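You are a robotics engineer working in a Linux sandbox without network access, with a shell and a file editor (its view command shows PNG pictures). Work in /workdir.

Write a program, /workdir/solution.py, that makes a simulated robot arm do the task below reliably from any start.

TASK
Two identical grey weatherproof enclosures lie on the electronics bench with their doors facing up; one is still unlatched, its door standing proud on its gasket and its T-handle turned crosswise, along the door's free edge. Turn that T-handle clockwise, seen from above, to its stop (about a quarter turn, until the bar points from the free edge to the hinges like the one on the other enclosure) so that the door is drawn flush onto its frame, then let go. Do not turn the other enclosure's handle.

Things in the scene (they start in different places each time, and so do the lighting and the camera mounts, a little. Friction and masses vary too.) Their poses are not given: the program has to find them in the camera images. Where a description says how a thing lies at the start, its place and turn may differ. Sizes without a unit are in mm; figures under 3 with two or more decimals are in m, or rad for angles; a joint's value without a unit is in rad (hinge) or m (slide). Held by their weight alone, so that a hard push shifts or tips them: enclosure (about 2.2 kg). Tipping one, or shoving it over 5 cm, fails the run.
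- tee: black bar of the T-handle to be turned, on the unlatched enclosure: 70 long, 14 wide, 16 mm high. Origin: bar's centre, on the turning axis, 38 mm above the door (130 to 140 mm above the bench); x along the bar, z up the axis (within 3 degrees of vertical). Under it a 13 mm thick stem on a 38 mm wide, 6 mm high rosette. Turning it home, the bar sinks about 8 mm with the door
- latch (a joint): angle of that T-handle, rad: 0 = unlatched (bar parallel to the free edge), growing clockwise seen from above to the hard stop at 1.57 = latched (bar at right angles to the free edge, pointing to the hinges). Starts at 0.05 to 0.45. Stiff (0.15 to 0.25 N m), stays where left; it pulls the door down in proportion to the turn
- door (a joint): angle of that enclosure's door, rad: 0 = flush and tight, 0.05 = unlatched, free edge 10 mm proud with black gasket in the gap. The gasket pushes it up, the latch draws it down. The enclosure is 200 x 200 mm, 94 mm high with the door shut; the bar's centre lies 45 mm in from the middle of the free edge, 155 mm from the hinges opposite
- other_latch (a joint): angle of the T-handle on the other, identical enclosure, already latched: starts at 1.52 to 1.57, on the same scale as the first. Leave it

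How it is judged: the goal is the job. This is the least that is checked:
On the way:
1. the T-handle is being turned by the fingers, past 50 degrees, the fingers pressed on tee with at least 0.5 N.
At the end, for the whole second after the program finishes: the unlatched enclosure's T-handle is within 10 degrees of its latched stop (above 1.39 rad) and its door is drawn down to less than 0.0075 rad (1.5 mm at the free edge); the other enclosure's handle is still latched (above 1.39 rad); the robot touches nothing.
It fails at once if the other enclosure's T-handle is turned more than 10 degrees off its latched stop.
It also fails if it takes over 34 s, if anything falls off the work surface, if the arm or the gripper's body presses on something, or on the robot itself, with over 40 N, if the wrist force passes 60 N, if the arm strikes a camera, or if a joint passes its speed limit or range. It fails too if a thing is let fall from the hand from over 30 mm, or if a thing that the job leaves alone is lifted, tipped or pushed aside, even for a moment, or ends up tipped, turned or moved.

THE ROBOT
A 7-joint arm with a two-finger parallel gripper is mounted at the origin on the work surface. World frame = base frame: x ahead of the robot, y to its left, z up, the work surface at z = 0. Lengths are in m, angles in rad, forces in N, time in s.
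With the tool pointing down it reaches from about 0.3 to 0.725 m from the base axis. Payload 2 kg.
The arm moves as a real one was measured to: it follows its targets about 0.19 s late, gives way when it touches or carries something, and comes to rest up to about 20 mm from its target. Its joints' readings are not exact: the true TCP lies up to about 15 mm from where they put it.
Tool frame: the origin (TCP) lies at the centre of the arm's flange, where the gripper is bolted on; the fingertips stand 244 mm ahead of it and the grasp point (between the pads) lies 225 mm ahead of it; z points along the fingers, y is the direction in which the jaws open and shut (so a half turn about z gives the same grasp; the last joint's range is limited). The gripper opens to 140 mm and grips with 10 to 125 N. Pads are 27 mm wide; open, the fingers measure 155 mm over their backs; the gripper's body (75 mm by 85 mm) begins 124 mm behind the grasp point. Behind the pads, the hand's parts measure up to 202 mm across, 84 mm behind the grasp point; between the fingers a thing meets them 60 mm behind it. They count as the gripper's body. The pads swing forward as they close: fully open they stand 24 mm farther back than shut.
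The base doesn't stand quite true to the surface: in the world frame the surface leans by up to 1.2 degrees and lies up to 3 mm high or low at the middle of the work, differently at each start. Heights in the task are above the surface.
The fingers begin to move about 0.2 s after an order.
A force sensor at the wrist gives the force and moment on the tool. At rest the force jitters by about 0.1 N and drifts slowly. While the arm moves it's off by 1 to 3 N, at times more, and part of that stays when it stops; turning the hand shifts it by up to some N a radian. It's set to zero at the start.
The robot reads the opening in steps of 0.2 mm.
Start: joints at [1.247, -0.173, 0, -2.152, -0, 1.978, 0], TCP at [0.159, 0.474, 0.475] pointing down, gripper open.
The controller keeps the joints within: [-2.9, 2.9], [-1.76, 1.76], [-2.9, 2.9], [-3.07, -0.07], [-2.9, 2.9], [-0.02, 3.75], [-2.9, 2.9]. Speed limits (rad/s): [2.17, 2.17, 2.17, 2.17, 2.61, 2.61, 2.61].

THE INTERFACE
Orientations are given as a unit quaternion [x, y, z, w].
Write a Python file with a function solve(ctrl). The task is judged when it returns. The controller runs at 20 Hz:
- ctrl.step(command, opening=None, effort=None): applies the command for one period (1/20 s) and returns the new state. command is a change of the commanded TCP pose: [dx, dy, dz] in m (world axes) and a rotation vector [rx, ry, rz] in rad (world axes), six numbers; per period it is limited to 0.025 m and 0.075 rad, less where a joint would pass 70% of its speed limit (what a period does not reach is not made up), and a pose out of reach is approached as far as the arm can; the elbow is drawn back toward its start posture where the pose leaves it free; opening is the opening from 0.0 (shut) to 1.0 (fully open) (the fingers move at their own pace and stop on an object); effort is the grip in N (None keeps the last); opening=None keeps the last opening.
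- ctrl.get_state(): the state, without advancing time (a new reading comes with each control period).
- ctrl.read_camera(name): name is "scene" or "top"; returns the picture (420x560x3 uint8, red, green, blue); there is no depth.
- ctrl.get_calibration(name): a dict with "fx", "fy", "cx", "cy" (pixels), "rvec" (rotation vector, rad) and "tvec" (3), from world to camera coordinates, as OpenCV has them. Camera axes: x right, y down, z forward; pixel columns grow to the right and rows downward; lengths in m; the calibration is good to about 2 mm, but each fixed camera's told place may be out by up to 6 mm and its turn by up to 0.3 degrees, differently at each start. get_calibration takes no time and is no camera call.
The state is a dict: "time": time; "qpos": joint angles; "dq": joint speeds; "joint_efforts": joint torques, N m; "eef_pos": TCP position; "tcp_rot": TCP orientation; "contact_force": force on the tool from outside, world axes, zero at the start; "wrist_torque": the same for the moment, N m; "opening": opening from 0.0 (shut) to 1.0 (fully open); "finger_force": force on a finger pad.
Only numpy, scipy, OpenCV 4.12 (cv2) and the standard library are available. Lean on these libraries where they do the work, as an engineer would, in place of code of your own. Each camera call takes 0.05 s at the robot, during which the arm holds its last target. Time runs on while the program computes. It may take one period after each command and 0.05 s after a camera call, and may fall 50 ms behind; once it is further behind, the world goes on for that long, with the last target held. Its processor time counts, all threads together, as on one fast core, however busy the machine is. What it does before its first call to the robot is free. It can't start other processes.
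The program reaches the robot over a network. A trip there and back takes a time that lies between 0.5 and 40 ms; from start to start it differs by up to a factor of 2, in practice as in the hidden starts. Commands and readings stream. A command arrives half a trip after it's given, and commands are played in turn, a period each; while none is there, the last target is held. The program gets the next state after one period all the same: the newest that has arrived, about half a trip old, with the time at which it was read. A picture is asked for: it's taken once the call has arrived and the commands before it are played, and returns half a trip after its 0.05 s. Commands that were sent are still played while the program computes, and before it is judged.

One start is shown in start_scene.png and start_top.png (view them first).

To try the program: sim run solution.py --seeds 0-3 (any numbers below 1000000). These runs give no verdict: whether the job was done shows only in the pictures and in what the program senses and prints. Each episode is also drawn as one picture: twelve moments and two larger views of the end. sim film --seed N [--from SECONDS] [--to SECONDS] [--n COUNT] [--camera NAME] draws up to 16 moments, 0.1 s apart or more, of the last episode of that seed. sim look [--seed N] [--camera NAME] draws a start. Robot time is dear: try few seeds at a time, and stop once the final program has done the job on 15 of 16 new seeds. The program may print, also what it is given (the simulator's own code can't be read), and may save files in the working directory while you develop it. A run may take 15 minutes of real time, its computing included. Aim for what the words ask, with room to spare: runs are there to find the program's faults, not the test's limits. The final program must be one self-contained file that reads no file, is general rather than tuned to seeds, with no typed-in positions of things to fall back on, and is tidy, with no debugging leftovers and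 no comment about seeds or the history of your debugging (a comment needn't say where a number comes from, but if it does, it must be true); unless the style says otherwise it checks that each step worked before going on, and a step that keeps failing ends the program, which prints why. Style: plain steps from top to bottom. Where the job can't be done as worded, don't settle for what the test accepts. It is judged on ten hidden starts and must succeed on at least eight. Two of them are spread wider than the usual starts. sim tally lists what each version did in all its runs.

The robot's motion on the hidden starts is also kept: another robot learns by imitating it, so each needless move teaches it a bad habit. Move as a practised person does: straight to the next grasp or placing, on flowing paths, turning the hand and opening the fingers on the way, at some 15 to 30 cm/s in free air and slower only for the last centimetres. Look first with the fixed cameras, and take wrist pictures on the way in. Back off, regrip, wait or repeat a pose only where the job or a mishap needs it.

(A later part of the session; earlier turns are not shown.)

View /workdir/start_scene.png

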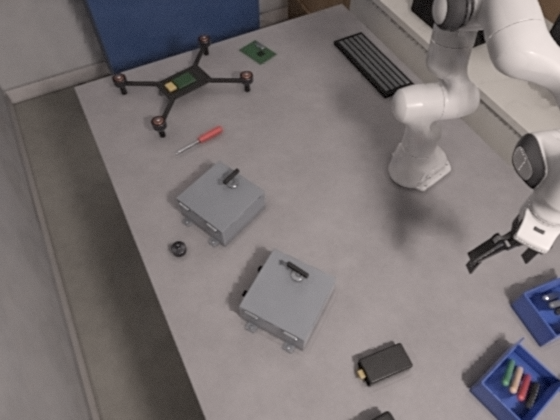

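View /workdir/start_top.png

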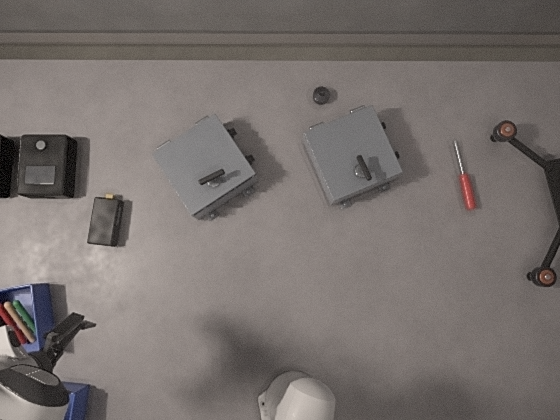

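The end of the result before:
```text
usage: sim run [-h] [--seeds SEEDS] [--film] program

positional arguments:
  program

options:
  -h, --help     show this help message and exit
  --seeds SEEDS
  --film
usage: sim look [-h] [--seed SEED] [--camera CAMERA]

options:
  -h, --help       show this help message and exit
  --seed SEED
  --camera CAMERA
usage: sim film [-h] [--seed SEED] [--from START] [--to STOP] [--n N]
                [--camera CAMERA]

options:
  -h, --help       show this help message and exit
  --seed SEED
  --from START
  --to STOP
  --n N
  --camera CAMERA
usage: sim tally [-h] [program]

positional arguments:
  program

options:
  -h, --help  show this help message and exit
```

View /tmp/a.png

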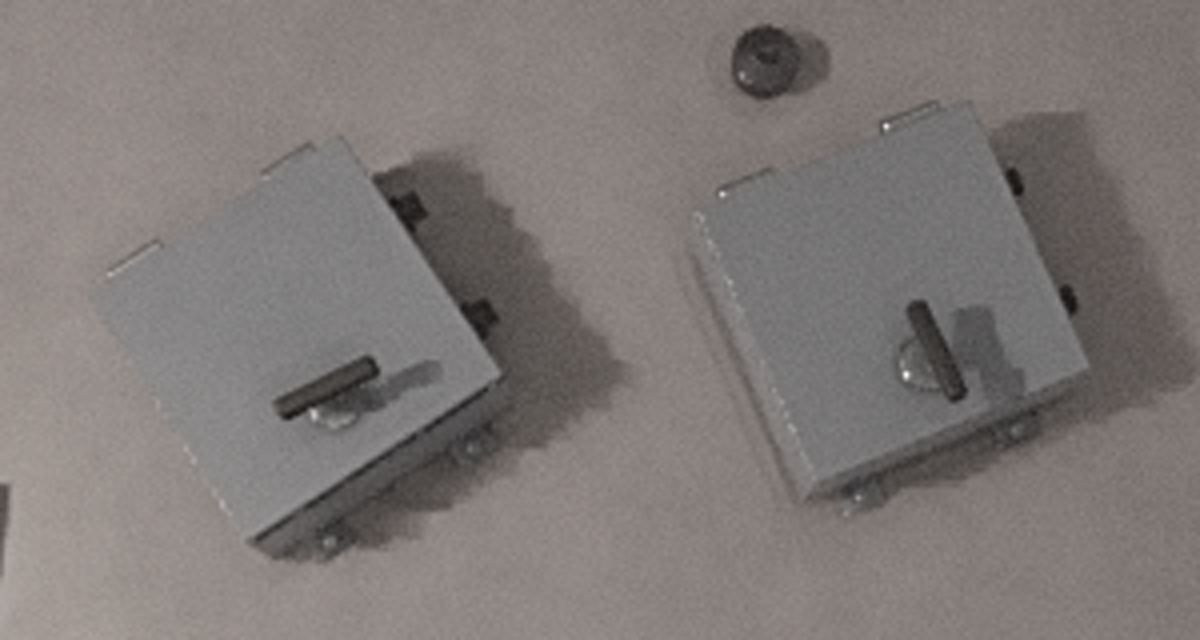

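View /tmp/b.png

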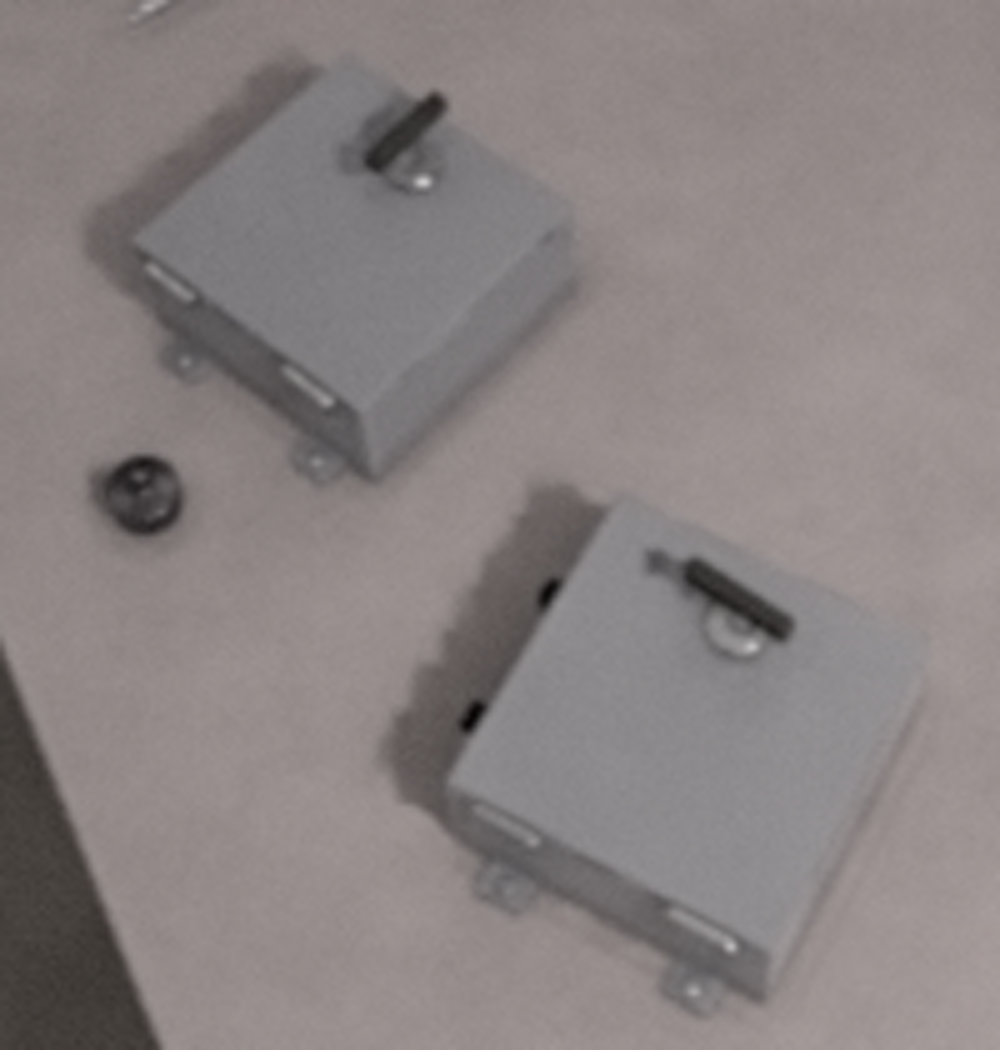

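```bash
cd /workdir; mkdir -p data; cat > cap.py <<'E'
import numpy as np, pickle, os, time
def solve(ctrl):
    d={}
    for n in ("top","scene"):
        d[n]=[ctrl.read_camera(n) for _ in range(2)]; d[n+"_cal"]=ctrl.get_calibration(n)
    d["state"]=ctrl.get_state()
    print(d["state"],d["top_cal"],d["scene_cal"])
    pickle.dump(d,open("/workdir/data/cap_%d.pkl"%int(time.time()*1000),"wb"))
E
time sim run cap.py --seeds 0-3; ls data pics; sim look --seed 5; sim tally
```

```text
seed 0: ran (1.52 s)
  peaks (forces smoothed over 0.04 s; joint_speed as a share of its limit): {'wrist_N': 0.05, 'joint_speed': 0.0}
  printed:
    {'time': 0.2167, 'qpos': array([ 1.24698575e+00, -1.70600020e-01, -5.66477650e-06, -2.15260608e+00,
            2.57661523e-06,  1.97840269e+00,  1.67615064e-06]), 'dq': array([-4.25335741e-04, -3.58654537e-03,  1.10492590e-03,  2.20978543e-03,
           -4.10478819e-04,  1.05405857e-03, -2.28877571e-05]), 'joint_efforts': array([ -0.11953204, -26.50455837,  -0.33076495,  24.14054864,
             0.62542791,   2.58418901,  -0.05049286]), 'eef_pos': array([0.15916765, 0.47423551, 0.4732673 ]), 'tcp_rot': array([ 0.81184511,  0.58387008, -0.00146366,  0.0010506 ]), 'contact_force': array([-0.05866986,  0.03590407,  0.03593696]), 'wrist_torque': array([-0.00488113,  0.00248094,  0.00115327]), 'finger_force': 0.0, 'opening': 0.9999428571428571} {'fx': 461.6394439970567, 'fy': 461.6394439970567, 'cx': 287.6049505467904, 'cy': 208.63193519422782, 'rvec': array([ 2.13020635, -2.14735945,  0.1527577 ]), 'tvec': array([0.01045464, 0.53173734, 1.20948504])} {'fx': 446.66110688545285, 'fy': 446.66110688545285, 'cx': 279.222498889241, 'cy': 209.45582720973772, 'rvec': array([ 0.70451375,  2.79741551, -0.79830582]), 'tvec': array([ 0.42521359, -0.14153405,  1.58747957])}
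seed 1: ran (1.52 s)
  peaks (forces smoothed over 0.04 s; joint_speed as a share of its limit): {'wrist_N': 0.06, 'joint_speed': 0.0}
  printed:
    {'time': 0.2167, 'qpos': array([ 1.24699465e+00, -1.70541903e-01, -4.84966131e-06, -2.15258596e+00,
           -2.34172580e-06,  1.97843322e+00,  5.80452282e-06]), 'dq': array([-1.26948557e-03,  1.69417578e-03, -1.35642149e-03, -8.93905334e-05,
            4.23897665e-04,  1.25576446e-03, -1.49399216e-03]), 'joint_efforts': array([ -0.39344915, -26.0427517 ,  -0.66981066,  24.2375659 ,
             0.62574586,   2.6733201 ,  -0.05889642]), 'eef_pos': array([0.15916815, 0.47425133, 0.47325041]), 'tcp_rot': array([ 0.81184291,  0.58387313, -0.00146533,  0.00105468]), 'contact_force': array([-0.02466215,  0.08646417,  0.16736737]), 'wrist_torque': array([ 0.00194091,  0.0001662 , -0.0068166 ]), 'finger_force': 0.0, 'opening': 0.9999428571428571} {'fx': 461.6394439970567, 'fy': 461.6394439970567, 'cx': 287.6049505467904, 'cy': 208.63193519422782, 'rvec': array([ 2.12453065, -2.16782674,  0.15350231]), 'tvec': array([0.03251273, 0.5287816 , 1.23390412])} {'fx': 446.66110688545285, 'fy': 446.66110688545285, 'cx': 279.222498889241, 'cy': 209.45582720973772, 'rvec': array([ 0.73114338,  2.77173656, -0.81017122]), 'tvec': array([ 0.41940936, -0.16102544,  1.55405861])}
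seed 2: ran (1.52 s)
  peaks (forces smoothed over 0.04 s; joint_speed as a share of its limit): {'wrist_N': 0.08, 'joint_speed': 0.0}
  printed:
    {'time': 0.2167, 'qpos': array([ 1.24698934e+00, -1.70600483e-01, -5.90813345e-07, -2.15259999e+00,
           -2.81383227e-06,  1.97840552e+00, -1.45367345e-05]), 'dq': array([-0.00040295, -0.00066331, -0.00068054,  0.00087556, -0.00324425,
            0.00201246, -0.0016193 ]), 'joint_efforts': array([-1.94446316e-02, -2.66696136e+01, -2.06470348e-01,  2.41495646e+01,
            6.35230511e-01,  2.58847391e+00, -4.36734308e-02]), 'eef_pos': array([0.15916422, 0.4742381 , 0.47327066]), 'tcp_rot': array([ 0.81183725,  0.58388102, -0.00145816,  0.00105022]), 'contact_force': array([-0.04116828,  0.07637072,  0.09718592]), 'wrist_torque': array([ 0.00076845, -0.00069078, -0.00165366]), 'finger_force': 0.0, 'opening': 0.9999428571428571} {'fx': 461.6394439970567, 'fy': 461.6394439970567, 'cx': 287.6049505467904, 'cy': 208.63193519422782, 'rvec': array([ 2.16051969, -2.12737497,  0.18422999]), 'tvec': array([-0.00232116,  0.53427019,  1.22950959])} {'fx': 446.66110688545285, 'fy': 446.66110688545285, 'cx': 279.222498889241, 'cy': 209.45582720973772, 'rvec': array([ 0.7461398 ,  2.79436192, -0.82142798]), 'tvec': array([ 0.44467043, -0.15520716,  1.57843028])}
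seed 3: ran (1.52 s)
  peaks (forces smoothed over 0.04 s; joint_speed as a share of its limit): {'wrist_N': 0.05, 'joint_speed': 0.0}
  printed:
    {'time': 0.2167, 'qpos': array([ 1.24699599e+00, -1.70598937e-01, -1.10406317e-05, -2.15260144e+00,
            3.46088732e-06,  1.97841677e+00, -4.66150725e-06]), 'dq': array([-0.00218002,  0.0004007 , -0.00207436,  0.00067467, -0.00077465,
            0.00334759,  0.00171634]), 'joint_efforts': array([  0.43252101, -26.5591381 ,   0.30422995,  24.13672767,
             0.64975674,   2.59527892,  -0.034243  ]), 'eef_pos': array([0.15916618, 0.47423866, 0.47327019]), 'tcp_rot': array([ 0.81184193,  0.58387452, -0.00145701,  0.00104476]), 'contact_force': array([0.06257475, 0.08815697, 0.03193043]), 'wrist_torque': array([-0.00584255, -0.0021999 ,  0.00200023]), 'finger_force': 0.0, 'opening': 0.9999428571428571} {'fx': 461.6394439970567, 'fy': 461.6394439970567, 'cx': 287.6049505467904, 'cy': 208.63193519422782, 'rvec': array([ 2.1633034 , -2.1150921 ,  0.14064177]), 'tvec': array([0.02222129, 0.50885799, 1.23382517])} {'fx': 446.66110688545285, 'fy': 446.66110688545285, 'cx': 279.222498889241, 'cy': 209.45582720973772, 'rvec': array([ 0.74597659,  2.80925451, -0.8165415 ]), 'tvec': array([ 0.44609171, -0.1561608 ,  1.56430183])}
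4 run
data:
cap_1799212645879.pkl
cap_1799212645922.pkl
cap_1799212645931.pkl
cap_1799212645991.pkl

pics:
picture: /workdir/pics/look_1.png
version 1, cap.py: 4 runs, on seeds 0-3; peak wrist force 0 N, highest fall 0 mm, largest shift of a thing to be left alone 0 mm
The program as it stands hasn't run.

real	0m3.442s
user	0m0.026s
sys	0m0.000s
```

```bash
cd /workdir; python3 -c "
import pickle,glob,cv2,numpy as np
rows=[]
for f in sorted(glob.glob('data/cap*')):
    d=pickle.load(open(f,'rb'));rows.append(np.hstack([d['top'][0],d['scene'][0]])[...,::-1])
    for n in ('top','scene'):
        c=d[n+'_cal'];R=cv2.Rodrigues(c['rvec'])[0];print(n,-R.T@c['tvec'],np.std(d[n][0].astype(float)-d[n][1])/1.414)
cv2.imwrite('/tmp/a.png',np.vstack(rows))"
```

View /tmp/a.png

View /workdir/pics/look_1.png

```text
top [0.32422147 0.01361951 1.29477787] 2.9471848068543904
scene [0.8409602  0.63248112 1.2502711 ] 1.5844008669257243
top [0.33238105 0.01986256 1.29856543] 3.1948977275111186
scene [0.86209343 0.63781149 1.25030181] 1.6042248247317297
top [0.34698894 0.02235428 1.29702945] 2.75817560060802
scene [0.87005632 0.62885552 1.21015466] 1.5605814950449222
top [ 0.34346948 -0.00384192  1.27582205] 2.8784281804530725
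scene [0.84761981 0.63490119 1.26466241] 1.6416981601718528
```

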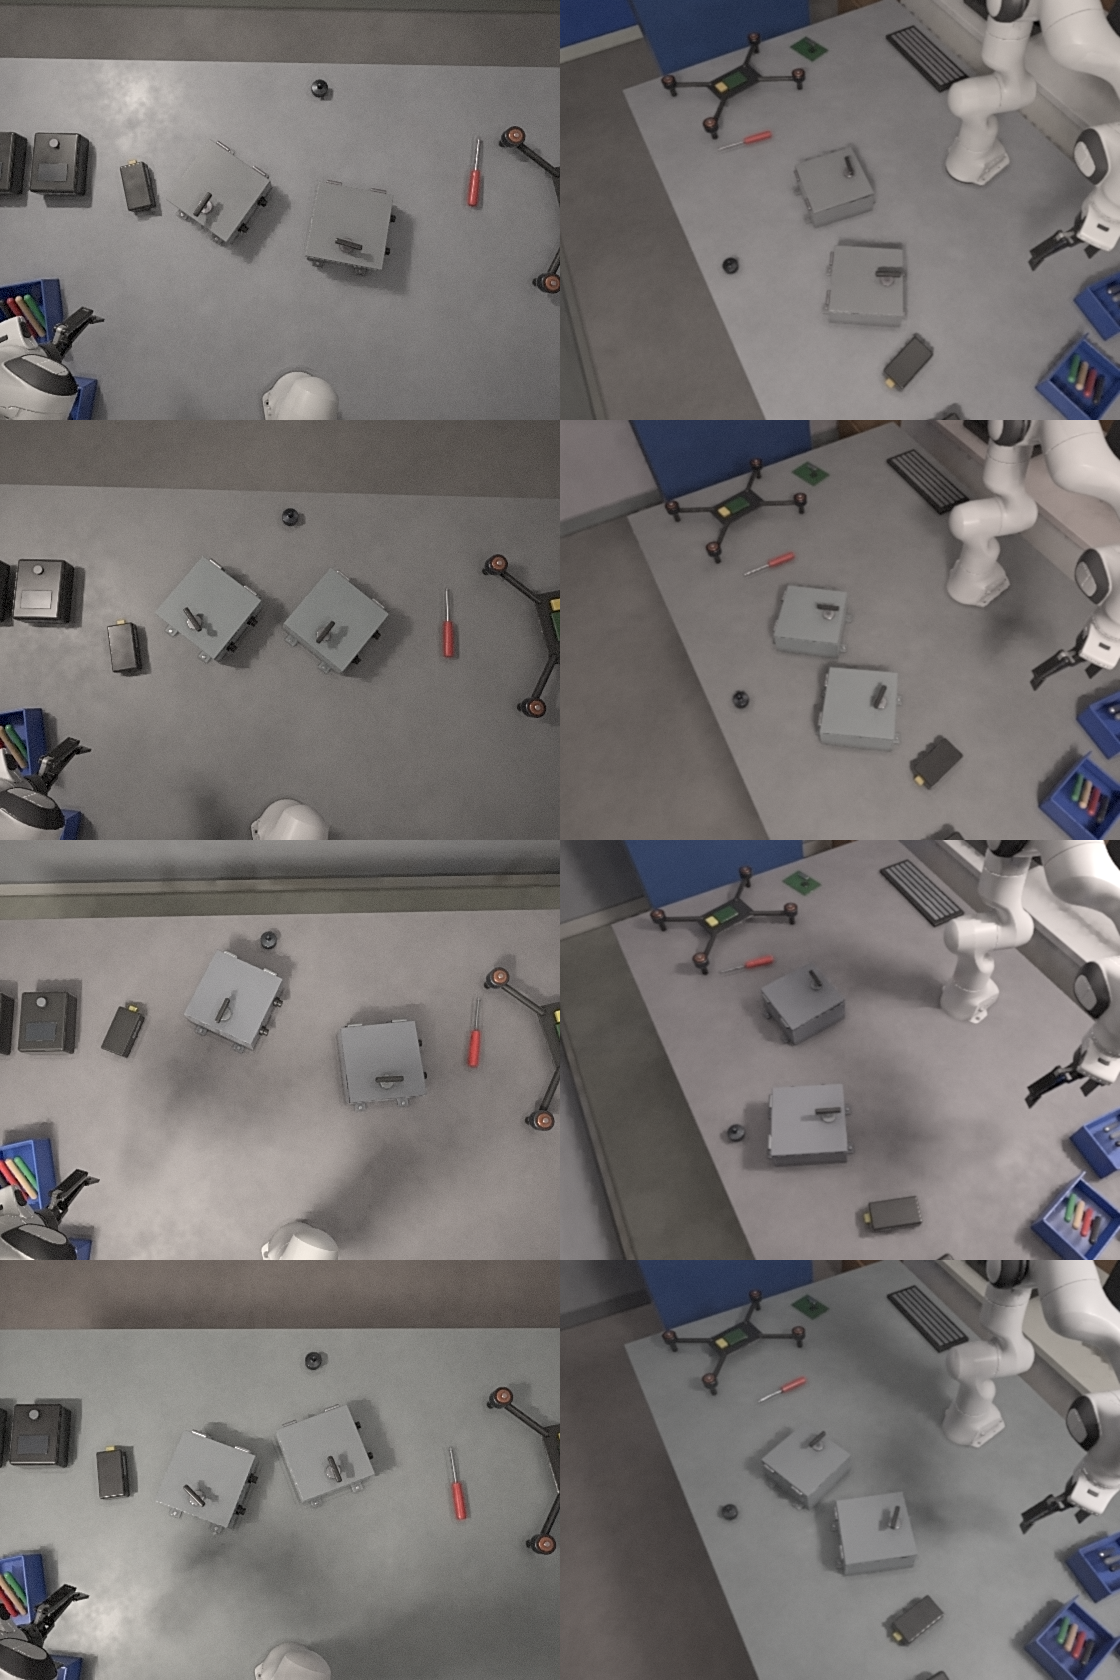

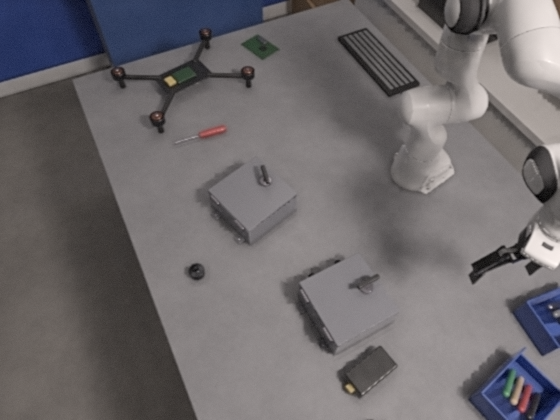

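```bash
cd /workdir; sed -i '/print/d' cap.py; sim run cap.py --seeds 4-11 | tail -1; cat > /tmp/o.py <<'E'
import pickle,glob,cv2,numpy as np
def ortho(img,c,z,res=0.002):
    R=cv2.Rodrigues(c['rvec'])[0];K=np.array([[c['fx'],0,c['cx']],[0,c['fy'],c['cy']],[0,0,1]])
    A=np.array([[0,-res,0.82],[-res,0,0.42],[0,0,z]])
    H=K@(R@A+np.outer(c['tvec'],[0,0,1]))
    return cv2.warpPerspective(img,H,(int(0.84/res),int(0.52/res)),flags=cv2.INTER_CUBIC|cv2.WARP_INVERSE_MAP)
t=[]
for f in sorted(glob.glob('data/cap*')):
    d=pickle.load(open(f,'rb'));t.append(np.hstack([ortho(d[n][0],d[n+'_cal'],0.135) for n in('top','scene')])[...,::-1])
cv2.imwrite('/tmp/a.png',np.vstack([np.hstack(t[i:i+2]) for i in range(0,12,2)]))
E
python3 /tmp/o.py
```

View /tmp/a.png

```text
8 run
```

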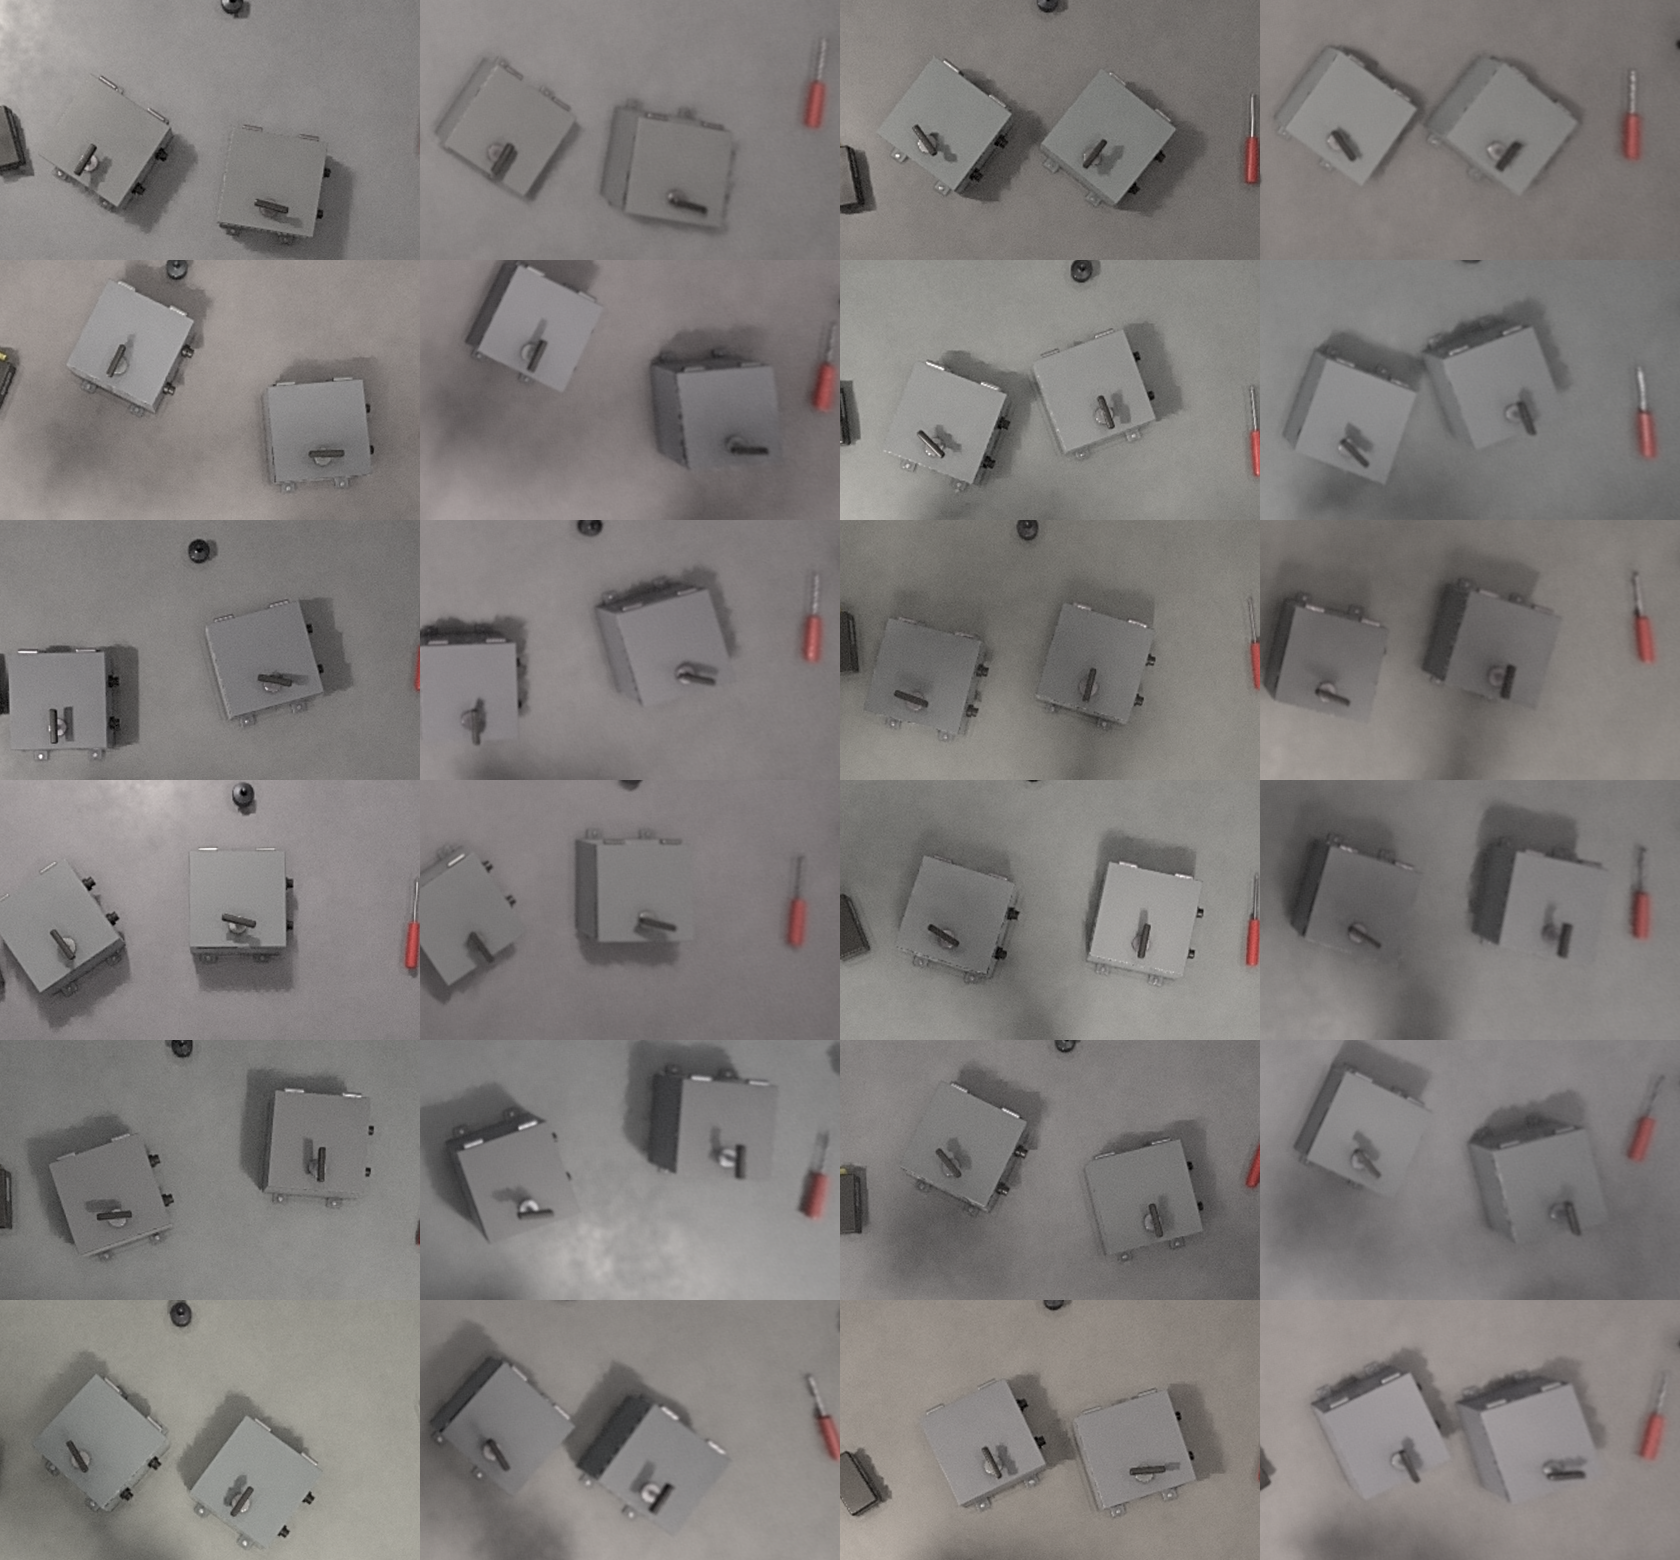

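```bash
cd /workdir; cat > per.py <<'E'
import cv2
import numpy as np
from scipy import ndimage, optimize
from scipy.spatial.transform import Rotation

BAR = np.array([0.070, 0.014, 0.016])
BAR_Z = 0.136
DOOR_Z = 0.097
DOOR = 0.200
HINGE = 0.155

def unit(a):
    return np.array([np.cos(a), np.sin(a), 0.0])

def wrap(a, period=2*np.pi):
    return (a + period/2) % period - period/2

class View:
    def __init__(self, cal, img):
        self.K = np.array([[cal["fx"], 0, cal["cx"]], [0, cal["fy"], cal["cy"]], [0, 0, 1]])
        self.R = cv2.Rodrigues(np.asarray(cal["rvec"], float))[0]
        self.t = np.asarray(cal["tvec"], float)
        self.eye = -self.R.T @ self.t
        self.log = np.log(img.astype(np.float32) + 8)
        self.grey = self.log.mean(axis=2)

    def project(self, pts):
        p = (pts @ self.R.T + self.t) @ self.K.T
        return p[..., :2] / p[..., 2:]

    def sample(self, pts, img=None):
        uv = self.project(pts).astype(np.float32)
        img = self.grey if img is None else img
        flat = uv.reshape(-1, uv.shape[-2], 2)
        out = cv2.remap(img, flat, None, cv2.INTER_LINEAR, borderMode=cv2.BORDER_REPLICATE)
        return out.reshape(uv.shape[:-1] + img.shape[2:])

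def bar_candidates(view, n=8):
    res = 0.0025
    xs, ys = np.arange(0.2, 0.85, res), np.arange(-0.55, 0.55, res)
    grid = np.stack(np.broadcast_arrays(xs[:, None], ys[None], BAR_Z), -1)
    plan = view.sample(grid)
    k = np.arange(-20, 21) * res
    angles = np.arange(0, np.pi, np.pi / 18)
    scores = []
    for a in angles:
        u = k[:, None] * np.cos(a) + k[None] * np.sin(a)
        v = -k[:, None] * np.sin(a) + k[None] * np.cos(a)
        def mean(u0, v0, du, dv):
            m = ((abs(u - u0) < du) & (abs(v - v0) < dv)).astype(np.float32)
            return cv2.filter2D(plan, -1, m / m.sum())
        inside = np.maximum(mean(-.016, 0, .016, .005), mean(.016, 0, .016, .005))
        around = np.minimum.reduce([mean(0, .014, .03, .004), mean(0, -.014, .03, .004), mean(.043, 0, .004, .007), mean(-.043, 0, .004, .007)])
        scores.append(around - inside)
    scores = np.array(scores)
    best = scores.max(0)
    peaks = np.argwhere((best == ndimage.maximum_filter(best, 15)) & (best > 0.08))
    peaks = sorted(peaks, key=lambda p: -best[tuple(p)])[:n]
    return [(grid[i, j], angles[scores[:, i, j].argmax()], best[i, j]) for i, j in peaks]

def door_score(view, centre, yaws):
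    """edge strength"""
    s = np.linspace(-0.09, 0.09, 36)
    off = np.arange(-0.014, 0.0141, 0.002)
    sides = yaws[:, None] + np.arange(4) * np.pi / 2
    n = np.stack([np.cos(sides), np.sin(sides), 0 * sides], -1)
    t = np.stack([-n[..., 1], n[..., 0], n[..., 2]], -1)
    mid = np.array([centre[0], centre[1], DOOR_Z]) + (HINGE - DOOR / 2) * n[:, :1]
    pts = mid[:, :, None, None] + n[:, :, None, None] * (DOOR / 2 + off)[:, None, None] + t[:, :, None, None] * s[:, None]
    prof = view.sample(pts, view.log).reshape(len(yaws), 4, len(off), 3, 12, 3).mean(4)
    step = np.linalg.norm(prof[:, :, 2:] - prof[:, :, :-2], axis=-1)
    return np.sqrt(step).mean(-1).max(-1).mean(-1)

def door_rough(view, centre, yaws):
    g = np.linspace(-0.08, 0.08, 17)
    u, v = [a.ravel() for a in np.meshgrid(g, g)]
    keep = np.hypot(u + 0.055, v) > 0.06
    u, v = u[keep] + 0.055, v[keep]
    c, s = np.cos(yaws)[:, None], np.sin(yaws)[:, None]
    pts = np.stack(np.broadcast_arrays(centre[0] + u * c - v * s, centre[1] + u * s + v * c, DOOR_Z), -1)
    val = view.sample(pts)
    return np.abs(val - np.median(val, 1, keepdims=True)).mean(1)
E
cat > t1.py <<'E'
import pickle,glob,time
from per import *
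for f in sorted(glob.glob('data/cap*')):
    d=pickle.load(open(f,'rb'));V=[View(d[n+'_cal'],d[n][0]) for n in('top','scene')]
    t=time.process_time();C=bar_candidates(V[0]);print(f,time.process_time()-t)
    yaws=np.radians(np.arange(-180,180,2.))
    for c,a,s in C[:5]:
        e=[door_score(v,c,yaws) for v in V];E=sum(e);i=E.argmax()
        sec=E[abs(wrap(yaws-yaws[i]))>.4].max()
        print('  ',c[:2].round(3),round(np.degrees(a)),'bar %.2f'%s,'yaw',round(np.degrees(yaws[i])),[round(np.degrees(yaws[x.argmax()])) for x in e],'E %.2f second %.2f'%(E[i],sec),'rough %.3f'%door_rough(V[0],c,yaws)[i],'latch %.2f'%(wrap(yaws[i]+np.pi/2-a-.8,np.pi)+.8))
E
python3 t1.py
```

```text
data/cap_1799212645879.pkl 0.6206956720000001
   [0.503 0.245] 150 bar 0.77 yaw -34 [-34, -34] E 1.01 second 0.49 rough 0.032 latch 1.50
   [0.488 0.397] 100 bar 0.48 yaw -38 [-34, 10] E 0.51 second 0.46 rough 0.148 latch 2.30
   [ 0.848 -0.045] 0 bar 0.46 yaw -180 [-180, -90] E 0.40 second 0.40 rough 0.020 latch 1.57
   [0.513 0.097] 170 bar 0.38 yaw 140 [136, 148] E 0.55 second 0.49 rough 0.221 latch 1.05
   [0.443 0.145] 130 bar 0.36 yaw -12 [44, -10] E 0.54 second 0.48 rough 0.206 latch 2.23
data/cap_1799212645922.pkl 0.6082354859999999
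   [ 0.513 -0.09 ] 140 bar 0.55 yaw -38 [-38, -38] E 1.09 second 0.58 rough 0.017 latch 1.61
   [0.438 0.382] 20 bar 0.48 yaw 10 [-10, 10] E 0.51 second 0.51 rough 0.133 latch 1.40
   [0.41  0.397] 100 bar 0.45 yaw -38 [-36, 10] E 0.45 second 0.42 rough 0.132 latch 2.30
   [ 0.443 -0.165] 150 bar 0.43 yaw -38 [-38, -38] E 0.61 second 0.42 rough 0.208 latch 1.43
   [ 0.68  -0.543] 80 bar 0.42 yaw 172 [174, 168] E 0.55 second 0.52 rough 0.078 latch 0.03
data/cap_1799212645931.pkl 0.6075565169999999
   [0.62  0.185] 150 bar 0.42 yaw -26 [-26, -26] E 1.17 second 0.51 rough 0.013 latch 1.64
   [ 0.433 -0.228] 90 bar 0.41 yaw 6 [6, 6] E 0.94 second 0.46 rough 0.044 latch 0.10
   [0.2   0.547] 40 bar 0.39 yaw 10 [158, -172] E 0.74 second 0.67 rough 0.218 latch 1.05
   [ 0.713 -0.55 ] 90 bar 0.35 yaw -30 [-104, -174] E 0.47 second 0.47 rough 0.039 latch -0.52
   [ 0.673 -0.53 ] 100 bar 0.32 yaw -174 [-140, 170] E 0.51 second 0.50 rough 0.091 latch -0.07
data/cap_1799212645991.pkl 0.5927999320000001
   [0.453 0.235] 40 bar 0.50 yaw -20 [-20, -18] E 0.98 second 0.50 rough 0.015 latch 0.52
   [ 0.518 -0.113] 20 bar 0.50 yaw 20 [20, 20] E 1.03 second 0.46 rough 0.015 latch 1.57
   [0.49 0.41] 170 bar 0.38 yaw 4 [4, -18] E 0.52 second 0.46 rough 0.206 latch 1.82
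   [ 0.695 -0.52 ] 150 bar 0.37 yaw -168 [-168, -172] E 0.46 second 0.43 rough 0.115 latch 2.30
   [0.21  0.537] 40 bar 0.35 yaw 118 [118, 104] E 0.61 second 0.60 rough 0.566 latch -0.21
data/cap_1799212704168.pkl 0.6058268769999993
   [0.413 0.31 ] 0 bar 0.64 yaw 2 [2, 2] E 1.22 second 0.57 rough 0.022 latch 1.61
   [0.413 0.285] 0 bar 0.53 yaw 2 [2, 2] E 0.79 second 0.58 rough 0.110 latch 1.61
   [ 0.708 -0.55 ] 90 bar 0.47 yaw 178 [178, -174] E 0.49 second 0.47 rough 0.106 latch -0.03
   [ 0.503 -0.128] 80 bar 0.44 yaw 16 [16, 16] E 1.04 second 0.45 rough 0.021 latch 0.45
   [0.563 0.297] 80 bar 0.43 yaw 176 [176, -178] E 0.71 second 0.60 rough 0.063 latch 0.10
data/cap_1799212704569.pkl 0.6261379270000003
   [0.2   0.547] 120 bar 0.53 yaw 42 [42, -170] E 0.74 second 0.70 rough 0.340 latch 0.21
   [0.463 0.275] 70 bar 0.48 yaw -14 [-14, -14] E 0.89 second 0.47 rough 0.039 latch 0.10
   [ 0.7   -0.528] 150 bar 0.41 yaw -170 [-170, -172] E 0.54 second 0.47 rough 0.084 latch 2.27
   [ 0.49  -0.078] 170 bar 0.39 yaw -16 [-16, -16] E 0.92 second 0.44 rough 0.049 latch 1.47
   [0.525 0.137] 160 bar 0.26 yaw 74 [74, -16] E 0.49 second 0.43 rough 0.079 latch 0.07
data/cap_1799212704574.pkl 0.5909491440000005
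   [ 0.538 -0.055] 80 bar 0.54 yaw 0 [0, 0] E 1.06 second 0.49 rough 0.023 latch 0.17
   [ 0.788 -0.073] 0 bar 0.43 yaw -88 [88, 0] E 0.44 second 0.44 rough 0.023 latch 0.03
   [0.493 0.297] 40 bar 0.41 yaw 34 [34, 34] E 1.24 second 0.54 rough 0.015 latch 1.47
   [0.608 0.24 ] 20 bar 0.40 yaw 124 [124, -90] E 0.54 second 0.47 rough 0.091 latch 0.24
   [ 0.53 -0.16] 20 bar 0.40 yaw 2 [2, -16] E 0.42 second 0.39 rough 0.070 latch 1.26
data/cap_1799212704583.pkl 0.6398891840000003
   [0.51  0.215] 60 bar 0.58 yaw -18 [-18, -16] E 0.97 second 0.47 rough 0.034 latch 0.21
   [ 0.5   -0.185] 170 bar 0.49 yaw -12 [-12, -12] E 1.07 second 0.51 rough 0.016 latch 1.54
   [0.2   0.547] 30 bar 0.43 yaw 12 [40, -170] E 0.70 second 0.68 rough 0.197 latch 1.26
   [0.473 0.1  ] 170 bar 0.40 yaw -10 [64, -8] E 0.45 second 0.43 rough 0.093 latch 1.57
   [ 0.688 -0.523] 150 bar 0.38 yaw 174 [174, -172] E 0.52 second 0.43 rough 0.073 latch 1.99
data/cap_1799212706919.pkl 0.6187580520000004
   [ 0.448 -0.423] 0 bar 0.44 yaw -90 [78, -88] E 0.39 second 0.36 rough 0.036 latch 0.00
   [ 0.698 -0.528] 150 bar 0.42 yaw -174 [-180, -176] E 0.54 second 0.48 rough 0.087 latch 2.20
   [ 0.57  -0.218] 0 bar 0.40 yaw -4 [-4, -4] E 1.03 second 0.50 rough 0.016 latch 1.50
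   [0.47 0.19] 100 bar 0.38 yaw 18 [18, 20] E 1.15 second 0.56 rough 0.024 latch 0.14
   [0.2   0.547] 40 bar 0.38 yaw 38 [42, 12] E 0.73 second 0.70 rough 0.294 latch 1.54
data/cap_1799212707185.pkl 0.6345986759999995
   [ 0.848 -0.035] 0 bar 0.41 yaw -180 [-180, -90] E 0.46 second 0.44 rough 0.026 latch 1.57
   [ 0.695 -0.52 ] 150 bar 0.38 yaw -174 [-174, -172] E 0.50 second 0.45 rough 0.092 latch 2.20
   [0.573 0.202] 40 bar 0.37 yaw -26 [-26, -24] E 1.03 second 0.46 rough 0.016 latch 0.42
   [0.2   0.547] 40 bar 0.33 yaw 10 [44, -170] E 0.73 second 0.72 rough 0.263 latch 1.05
   [ 0.675 -0.543] 80 bar 0.30 yaw -168 [-166, 138] E 0.54 second 0.50 rough 0.084 latch 0.38
data/cap_1799212707315.pkl 0.583199596
   [0.51  0.267] 30 bar 0.61 yaw -42 [-42, -42] E 1.10 second 0.50 rough 0.048 latch 0.31
   [0.2   0.547] 40 bar 0.47 yaw 12 [42, 12] E 0.75 second 0.69 rough 0.140 latch 1.08
   [ 0.425 -0.198] 150 bar 0.35 yaw 62 [68, 62] E 0.47 second 0.41 rough 0.077 latch 0.03
   [ 0.69  -0.525] 150 bar 0.35 yaw -174 [-170, -174] E 0.60 second 0.51 rough 0.093 latch 2.20
   [ 0.418 -0.063] 150 bar 0.34 yaw -36 [-36, -36] E 1.02 second 0.52 rough 0.010 latch 1.47
data/cap_1799212707320.pkl 0.6351335959999993
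   [ 0.48  -0.195] 90 bar 0.45 yaw 18 [18, 18] E 1.09 second 0.43 rough 0.015 latch 0.31
   [0.495 0.115] 30 bar 0.42 yaw 26 [26, 26] E 1.04 second 0.50 rough 0.015 latch 1.50
   [ 0.7   -0.518] 150 bar 0.42 yaw -172 [172, -174] E 0.51 second 0.43 rough 0.125 latch 2.23
   [0.613 0.055] 40 bar 0.39 yaw -164 [-164, 164] E 0.56 second 0.47 rough 0.193 latch 1.15
   [ 0.718 -0.54 ] 110 bar 0.37 yaw -28 [-22, -30] E 0.45 second 0.42 rough 0.068 latch 2.30
```

```bash
cd /workdir; python3 - <<'E'
s=open('per.py').read()
s=s[:s.index('def bar_candidates')]+'''
def plan_view(view, centre, yaw, half, res, img):
    """Image resampled on a level square grid round centre; rows run along yaw."""
    n = round(half / res)
    u, v = unit(yaw), unit(yaw + np.pi / 2)
    corner = centre - n * res * (u + v)
    H = view.K @ np.column_stack([view.R @ v * res, view.R @ u * res, view.R @ corner + view.t])
    return cv2.warpPerspective(img, H, (2 * n + 1,) * 2, flags=cv2.INTER_LINEAR | cv2.WARP_INVERSE_MAP, borderMode=cv2.BORDER_REPLICATE)

def find_doors(views):
    res, centre = 0.005, np.array([0.52, 0.0, DOOR_Z])
    half = round(DOOR / 2 / res)
    found = []
    for yaw in np.radians(np.arange(0, 90, 3)):
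        score = 0
        for view in views:
            plan = plan_view(view, centre, yaw, 0.6, res, view.log)
            for axis in (0, 1):
                along = (lambda n: (n, 1)) if axis == 0 else (lambda n: (1, n))
                step = cv2.blur(cv2.Sobel(plan, -1, axis, 1 - axis, ksize=1), along(11))
                edge = cv2.blur(np.sqrt(np.sqrt(cv2.transform(step * step, np.ones((1, 3))))), along(27))
                edge = cv2.dilate(edge, np.ones(along(3), np.uint8))
                score = score + np.roll(edge, half, axis) + np.roll(edge, -half, axis)
            inner = cv2.blur(np.sqrt(cv2.magnitude(*[cv2.Sobel(plan[...,1], -1, a, 1 - a, scale=.25) for a in (0, 1)])), (33, 33))
            score = score - 4 * inner
        score = score / 8
        for _ in range(3):
            i, j = np.unravel_index(score.argmax(), score.shape)
            off = (np.array([i, j]) - len(score) // 2) * res
            found.append((score[i, j], centre + off[0] * unit(yaw) + off[1] * unit(yaw + np.pi / 2), yaw))
            cv2.circle(score, (int(j), int(i)), 30, -1, -1)
    doors = []
    for f in sorted(found, key=lambda f: -f[0]):
        if all(np.linalg.norm(f[1] - d[1]) > 0.17 for d in doors):
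            doors.append(f)
    return doors[:3]

def find_bar(view, centre, yaw):
    res = 0.002
    best = []
    for hinge_yaw in yaw + np.arange(4) * np.pi / 2:
        guess = centre - (HINGE - DOOR / 2) * unit(hinge_yaw) + [0, 0, BAR_Z - DOOR_Z]
        b=[]
        for a in np.radians(np.arange(0, 180, 5)):
            plan = plan_view(view, guess, a, 0.052, res, view.grey)
            dark = cv2.blur(plan, (5, 33))[18:-18, 18:-18]
            i, j = np.unravel_index(dark.argmin(), dark.shape)
            off = (np.array([i, j]) - len(dark) // 2) * res
            b.append((dark[i, j], guess + off[0] * unit(a) + off[1] * unit(a + np.pi / 2), a, hinge_yaw, off))
        best.append(min(b,key=lambda b:b[0]))
    return sorted(best,key=lambda b:b[0])
'''
open('per.py','w').write(s)
E
cat > t1.py <<'E'
import pickle,glob,time
from per import *
cv2.setNumThreads(1)
for f in sorted(glob.glob('data/cap*')):
    d=pickle.load(open(f,'rb'));V=[View(d[n+'_cal'],d[n][0]) for n in('top','scene')]
    t=time.process_time();D=find_doors(V);print(f,time.process_time()-t)
    for s,c,y in D:
        B=find_bar(V[0],c,y);dk,p,a,h,off=B[0]
        print('  %.2f'%s,c[:2].round(3),'bar',p[:2].round(3),off.round(3),'dark %.2f'%(B[1][0]-dk),round(np.degrees(wrap(h))),'latch %.2f'%(wrap(h+np.pi/2-a-.8,np.pi)+.8))
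E
python3 t1.py
```

```text
data/cap_1799212645879.pkl 0.10342234000000006
  0.44 [ 0.465 -0.123] bar [ 0.406 -0.123] [-0.01   0.002] dark 0.67 -9 latch 0.10
  0.41 [0.553 0.217] bar [0.498 0.248] [0.008 0.004] dark 0.79 -33 latch 1.61
  0.28 [ 0.755 -0.672] bar [ 0.711 -0.71 ] [0.006 0.012] dark 0.00 54 latch 0.94
data/cap_1799212645922.pkl 0.09555827299999997
  0.52 [0.579 0.217] bar [0.54  0.248] [ 0.004 -0.004] dark 0.62 -36 latch 0.33
  0.49 [ 0.553 -0.11 ] bar [ 0.513 -0.09 ] [-0.01  0.01] dark 0.58 -39 latch 1.50
  0.30 [0.447 0.511] bar [0.521 0.534] [ 0.016 -0.016] dark 0.15 -168 latch 0.47
data/cap_1799212645931.pkl 0.0999986209999999
  0.54 [0.671 0.164] bar [0.619 0.187] [0.002 0.004] dark 0.50 -27 latch 1.54
  0.41 [ 0.488 -0.225] bar [ 0.434 -0.232] [-0.002  0.   ] dark 0.47 6 latch 0.10
  0.28 [ 0.035 -0.55 ] bar [ 0.013 -0.611] [0.016 0.016] dark 0.00 90 latch 0.52
data/cap_1799212645991.pkl 0.09946396099999988
  0.47 [0.495 0.213] bar [0.455 0.236] [ 0.01  -0.006] dark 0.61 -21 latch 0.42
  0.46 [ 0.559 -0.087] bar [ 0.516 -0.114] [ 0.006 -0.01 ] dark 0.56 21 latch 1.59
  0.30 [ 0.83  -0.522] bar [ 0.89  -0.526] [-0.016 -0.006] dark 0.33 -168 latch 0.21
data/cap_1799212704168.pkl 0.10316558999999992
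  0.59 [0.468 0.318] bar [0.408 0.31 ] [-0.006 -0.004] dark 0.38 3 latch 1.54
  0.45 [ 0.559 -0.108] bar [ 0.499 -0.13 ] [-0.008  0.006] dark 0.42 15 latch 0.44
  0.27 [0.431 0.545] bar [0.458 0.489] [ 0.012 -0.006] dark 0.07 105 latch 0.09
data/cap_1799212704569.pkl 0.11177623699999994
  0.39 [-0.032 -0.55 ] bar [-0.023 -0.626] [-0.016  0.016] dark 0.04 93 latch 0.58
  0.38 [ 0.543 -0.092] bar [ 0.491 -0.079] [-0.002  0.004] dark 0.52 -18 latch 1.52
  0.34 [0.547 0.257] bar [0.475 0.28 ] [0.014 0.016] dark 0.10 -15 latch -0.52
data/cap_1799212704574.pkl 0.10634113899999997
  0.54 [0.533 0.331] bar [0.488 0.296] [-0.002 -0.002] dark 0.50 36 latch 1.59
  0.45 [ 0.59  -0.055] bar [ 0.537 -0.056] [ 0.    -0.002] dark 0.62 0 latch 0.26
  0.32 [ 0.829 -0.513] bar [ 0.894 -0.512] [-0.016 -0.016] dark 0.08 -159 latch 0.54
data/cap_1799212704583.pkl 0.10958401800000006
  0.52 [ 0.55  -0.196] bar [ 0.5   -0.185] [-0.004  0.   ] dark 0.60 -12 latch 1.54
  0.41 [0.563 0.196] bar [0.51  0.213] [0. 0.] dark 0.76 -18 latch 0.21
  0.30 [ 0.02 -0.55] bar [ 0.003 -0.616] [0.016 0.012] dark 0.03 90 latch 0.09
data/cap_1799212706919.pkl 0.11726539499999977
  0.47 [0.517 0.204] bar [0.47  0.194] [ 0.006 -0.006] dark 0.46 18 latch 0.23
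  0.41 [ 0.623 -0.226] bar [ 0.572 -0.221] [0.004 0.002] dark 0.52 -3 latch 1.52
  0.30 [-0.017 -0.554] bar [-0.016 -0.631] [-0.016  0.016] dark 0.04 93 latch 0.93
data/cap_1799212707185.pkl 0.12133134300000004
  0.49 [0.624 0.184] bar [0.574 0.202] [-0.002 -0.004] dark 0.51 -24 latch 0.45
  0.41 [ 0.514 -0.19 ] bar [ 0.461 -0.212] [-0.002 -0.01 ] dark 0.47 12 latch 1.52
  0.29 [ 0.03 -0.55] bar [ 0.022 -0.626] [-0.016  0.016] dark 0.02 90 latch 1.13
data/cap_1799212707315.pkl 0.11129716800000011
  0.44 [ 0.467 -0.098] bar [ 0.418 -0.062] [0.006 0.   ] dark 0.53 -36 latch 1.55
  0.44 [0.551 0.221] bar [0.508 0.266] [0.002 0.008] dark 0.74 -42 latch 0.31
  0.32 [ 0.025 -0.56 ] bar [ 0.019 -0.631] [-0.016  0.006] dark 0.02 90 latch 1.57
data/cap_1799212707320.pkl 0.1201325630000003
  0.50 [ 0.53  -0.176] bar [ 0.48  -0.196] [-0.004 -0.002] dark 0.52 18 latch 0.23
  0.44 [0.541 0.146] bar [0.495 0.115] [ 0.    -0.006] dark 0.60 27 latch 1.52
  0.31 [ 0.841 -0.525] bar [ 0.897 -0.497] [ 0.016 -0.002] dark 0.33 -168 latch 0.21
```

```bash
cd /workdir; python3 - <<'E'
s=open('per.py').read()
s=s[:s.index('def find_doors')]+'''
def bar_candidates(view, count=24):
    res, centre = 0.003, np.array([0.5, 0.0, BAR_Z])
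    found = []
    smooth = cv2.GaussianBlur(view.grey, (0, 0), 0.8)
    dark = cv2.morphologyEx(smooth, cv2.MORPH_CLOSE, np.ones((19, 19), np.uint8)) - view.grey
    for yaw in np.radians(np.arange(0, 180, 7.5)):
        plan = plan_view(view, centre, yaw, 0.6, res, dark)
        half = cv2.blur(plan, (3, 11))
        score = np.minimum(np.roll(half, 6, 0), np.roll(half, -6, 0))
        beyond = np.roll(half, 18, 0) + np.roll(half, -18, 0) + np.roll(half, 5, 1) + np.roll(half, -5, 1)
        score = score - beyond / 4
        ij = np.argwhere((score == cv2.dilate(score, np.ones((9, 9), np.uint8))) & (score > 0.12))
        pts = centre + (ij - len(score) // 2) * res @ np.array([unit(yaw), unit(yaw + np.pi / 2)])
        found += [(s, p, yaw) for s, p in zip(score[tuple(ij.T)], pts) if 0.28 < np.hypot(*p[:2]) < 0.8 and p[0] > 0.2]
    bars = []
    for f in sorted(found, key=lambda f: -f[0]):
        if len(bars) < count and all(np.linalg.norm(f[1] - b[1]) > 0.02 for b in bars):
            bars.append(f)
    return bars

def door_score(view, centre, yaws):
    s = np.linspace(-0.09, 0.09, 24)
    off = np.arange(-0.015, 0.0151, 0.0025)
    sides = yaws[:, None] + np.arange(4) * np.pi / 2
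    n = np.stack([np.cos(sides), np.sin(sides), 0 * sides], -1)
    t = np.stack([-n[..., 1], n[..., 0], n[..., 2]], -1)
    mid = np.array([centre[0], centre[1], DOOR_Z]) + (HINGE - DOOR / 2) * n[:, :1]
    pts = mid[:, :, None, None] + n[:, :, None, None] * (DOOR / 2 + off)[:, None, None] + t[:, :, None, None] * s[:, None]
    prof = view.sample(pts, view.log).reshape(len(yaws), 4, len(off), 3, -1, 3).mean(4)
    step = np.linalg.norm(prof[:, :, 2:] - prof[:, :, :-2], axis=-1)
    return np.sqrt(step).mean(-1).max(-1).mean(-1)

def find(views):
    yaws=np.radians(np.arange(-180,180,3.))
    out=[]
    for k,(s,c,a) in enumerate(bar_candidates(views[0])):
        E=sum(door_score(v,c,yaws) for v in views);i=E.argmax()
        out.append((E[i]-np.median(E),s,c,a,yaws[i],wrap(yaws[i]+np.pi/2-a-.8,np.pi)+.8,k))
    return sorted(out,key=lambda o:-o[0])
'''
open('per.py','w').write(s)
E
cat > t1.py <<'E'
import pickle,glob,time
from per import *
cv2.setNumThreads(1)
for f in sorted(glob.glob('data/cap*')):
    d=pickle.load(open(f,'rb'));V=[View(d[n+'_cal'],d[n][0]) for n in('top','scene')]
    t=time.process_time();D=find(V);print(f,time.process_time()-t,len(D))
    for e,s,c,a,y,l,k in D[:4]:
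        print('  E %.2f bar %.2f'%(e,s),c[:2].round(3),round(np.degrees(y)),'latch %.2f'%l,'rank',k)
E
python3 t1.py
```

```text
data/cap_1799212645879.pkl 0.5823046449999999 24
  E 0.72 bar 0.53 [ 0.405 -0.124] -9 latch 0.10 rank 15
  E 0.62 bar 0.80 [0.5   0.246] -33 latch 1.52 rank 2
  E 0.59 bar 0.72 [0.245 0.755] -168 latch 2.17 rank 6
  E 0.46 bar 0.75 [0.249 0.723] -171 latch 2.25 rank 4
data/cap_1799212645922.pkl 0.5000078669999999 24
  E 0.74 bar 0.65 [ 0.514 -0.09 ] -39 latch 1.54 rank 10
  E 0.69 bar 0.66 [0.541 0.247] -36 latch 0.29 rank 9
  E 0.38 bar 1.23 [0.282 0.72 ] -168 latch 0.60 rank 0
  E 0.36 bar 0.88 [0.228 0.711] -180 latch 0.52 rank 3
data/cap_1799212645931.pkl 0.5906033829999999 24
  E 0.85 bar 0.51 [0.62  0.187] -27 latch 1.49 rank 6
  E 0.64 bar 0.48 [ 0.434 -0.231] 6 latch 0.10 rank 8
  E 0.42 bar 0.49 [0.245 0.755] -171 latch 2.12 rank 7
  E 0.25 bar 0.93 [0.201 0.566] 39 latch -0.24 rank 0
data/cap_1799212645991.pkl 0.573765979 24
  E 0.72 bar 0.59 [ 0.518 -0.113] 21 latch 1.54 rank 7
  E 0.63 bar 0.73 [0.453 0.238] -21 latch 0.42 rank 5
  E 0.36 bar 0.78 [0.209 0.77 ] -81 latch 0.55 rank 3
  E 0.35 bar 0.92 [0.228 0.711] 102 latch 2.30 rank 1
data/cap_1799212704168.pkl 0.563737433 24
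  E 0.76 bar 0.52 [ 0.5   -0.127] 15 latch 0.52 rank 12
  E 0.75 bar 0.74 [0.407 0.309] 3 latch 1.62 rank 2
  E 0.56 bar 0.51 [0.562 0.308] -177 latch -0.08 rank 13
  E 0.42 bar 0.52 [0.413 0.285] 9 latch 1.73 rank 11
data/cap_1799212704569.pkl 0.4800058950000001 24
  E 0.55 bar 0.51 [0.462 0.277] -15 latch 0.00 rank 5
  E 0.54 bar 0.44 [ 0.491 -0.078] -15 latch 1.57 rank 8
  E 0.35 bar 0.25 [0.217 0.767] -171 latch 2.12 rank 19
  E 0.26 bar 0.28 [0.215 0.698] 102 latch 0.47 rank 17
data/cap_1799212704574.pkl 0.5511669479999997 24
  E 0.81 bar 0.54 [0.488 0.297] 33 latch 1.49 rank 6
  E 0.71 bar 0.69 [ 0.538 -0.057] 0 latch 0.26 rank 2
  E 0.60 bar 1.05 [0.241 0.754] -171 latch 2.12 rank 0
  E 0.30 bar 0.46 [0.222 0.709] 102 latch 2.17 rank 10
data/cap_1799212704583.pkl 0.5056626260000003 24
  E 0.76 bar 0.62 [ 0.5   -0.186] -12 latch 1.62 rank 3
  E 0.59 bar 0.66 [0.509 0.213] -18 latch 0.21 rank 1
  E 0.40 bar 0.30 [0.231 0.754] -168 latch 2.17 rank 23
  E 0.31 bar 0.33 [0.211 0.698] 102 latch 2.17 rank 20
data/cap_1799212706919.pkl 0.5790519969999997 24
  E 0.79 bar 0.59 [0.47  0.192] 18 latch 0.31 rank 8
  E 0.67 bar 0.59 [ 0.572 -0.219] -6 latch 1.47 rank 10
  E 0.37 bar 0.37 [0.242 0.75 ] -168 latch 2.17 rank 16
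  E 0.30 bar 0.32 [ 0.443 -0.626] 63 latch 0.31 rank 20
data/cap_1799212707185.pkl 0.5778312870000004 24
  E 0.67 bar 0.45 [0.576 0.204] -24 latch 0.37 rank 12
  E 0.65 bar 0.43 [ 0.461 -0.212] 15 latch 1.57 rank 13
  E 0.45 bar 0.45 [0.236 0.759] -168 latch 2.17 rank 11
  E 0.33 bar 0.25 [0.212 0.594] 39 latch 2.25 rank 22
data/cap_1799212707315.pkl 0.5402767420000005 24
  E 0.72 bar 0.66 [0.51  0.265] -42 latch 0.31 rank 4
  E 0.67 bar 0.56 [ 0.418 -0.062] -36 latch 1.60 rank 9
  E 0.48 bar 0.32 [ 0.538 -0.157] 144 latch -0.10 rank 22
  E 0.47 bar 0.40 [0.235 0.692] 102 latch 0.47 rank 16
data/cap_1799212707320.pkl 0.47347576700000005 24
  E 0.82 bar 0.57 [ 0.479 -0.192] 18 latch 0.31 rank 10
  E 0.64 bar 0.59 [0.496 0.115] 27 latch 1.52 rank 9
  E 0.41 bar 0.38 [ 0.481 -0.212] 21 latch -0.03 rank 20
  E 0.37 bar 0.88 [0.255 0.727] -168 latch 2.30 rank 4
```

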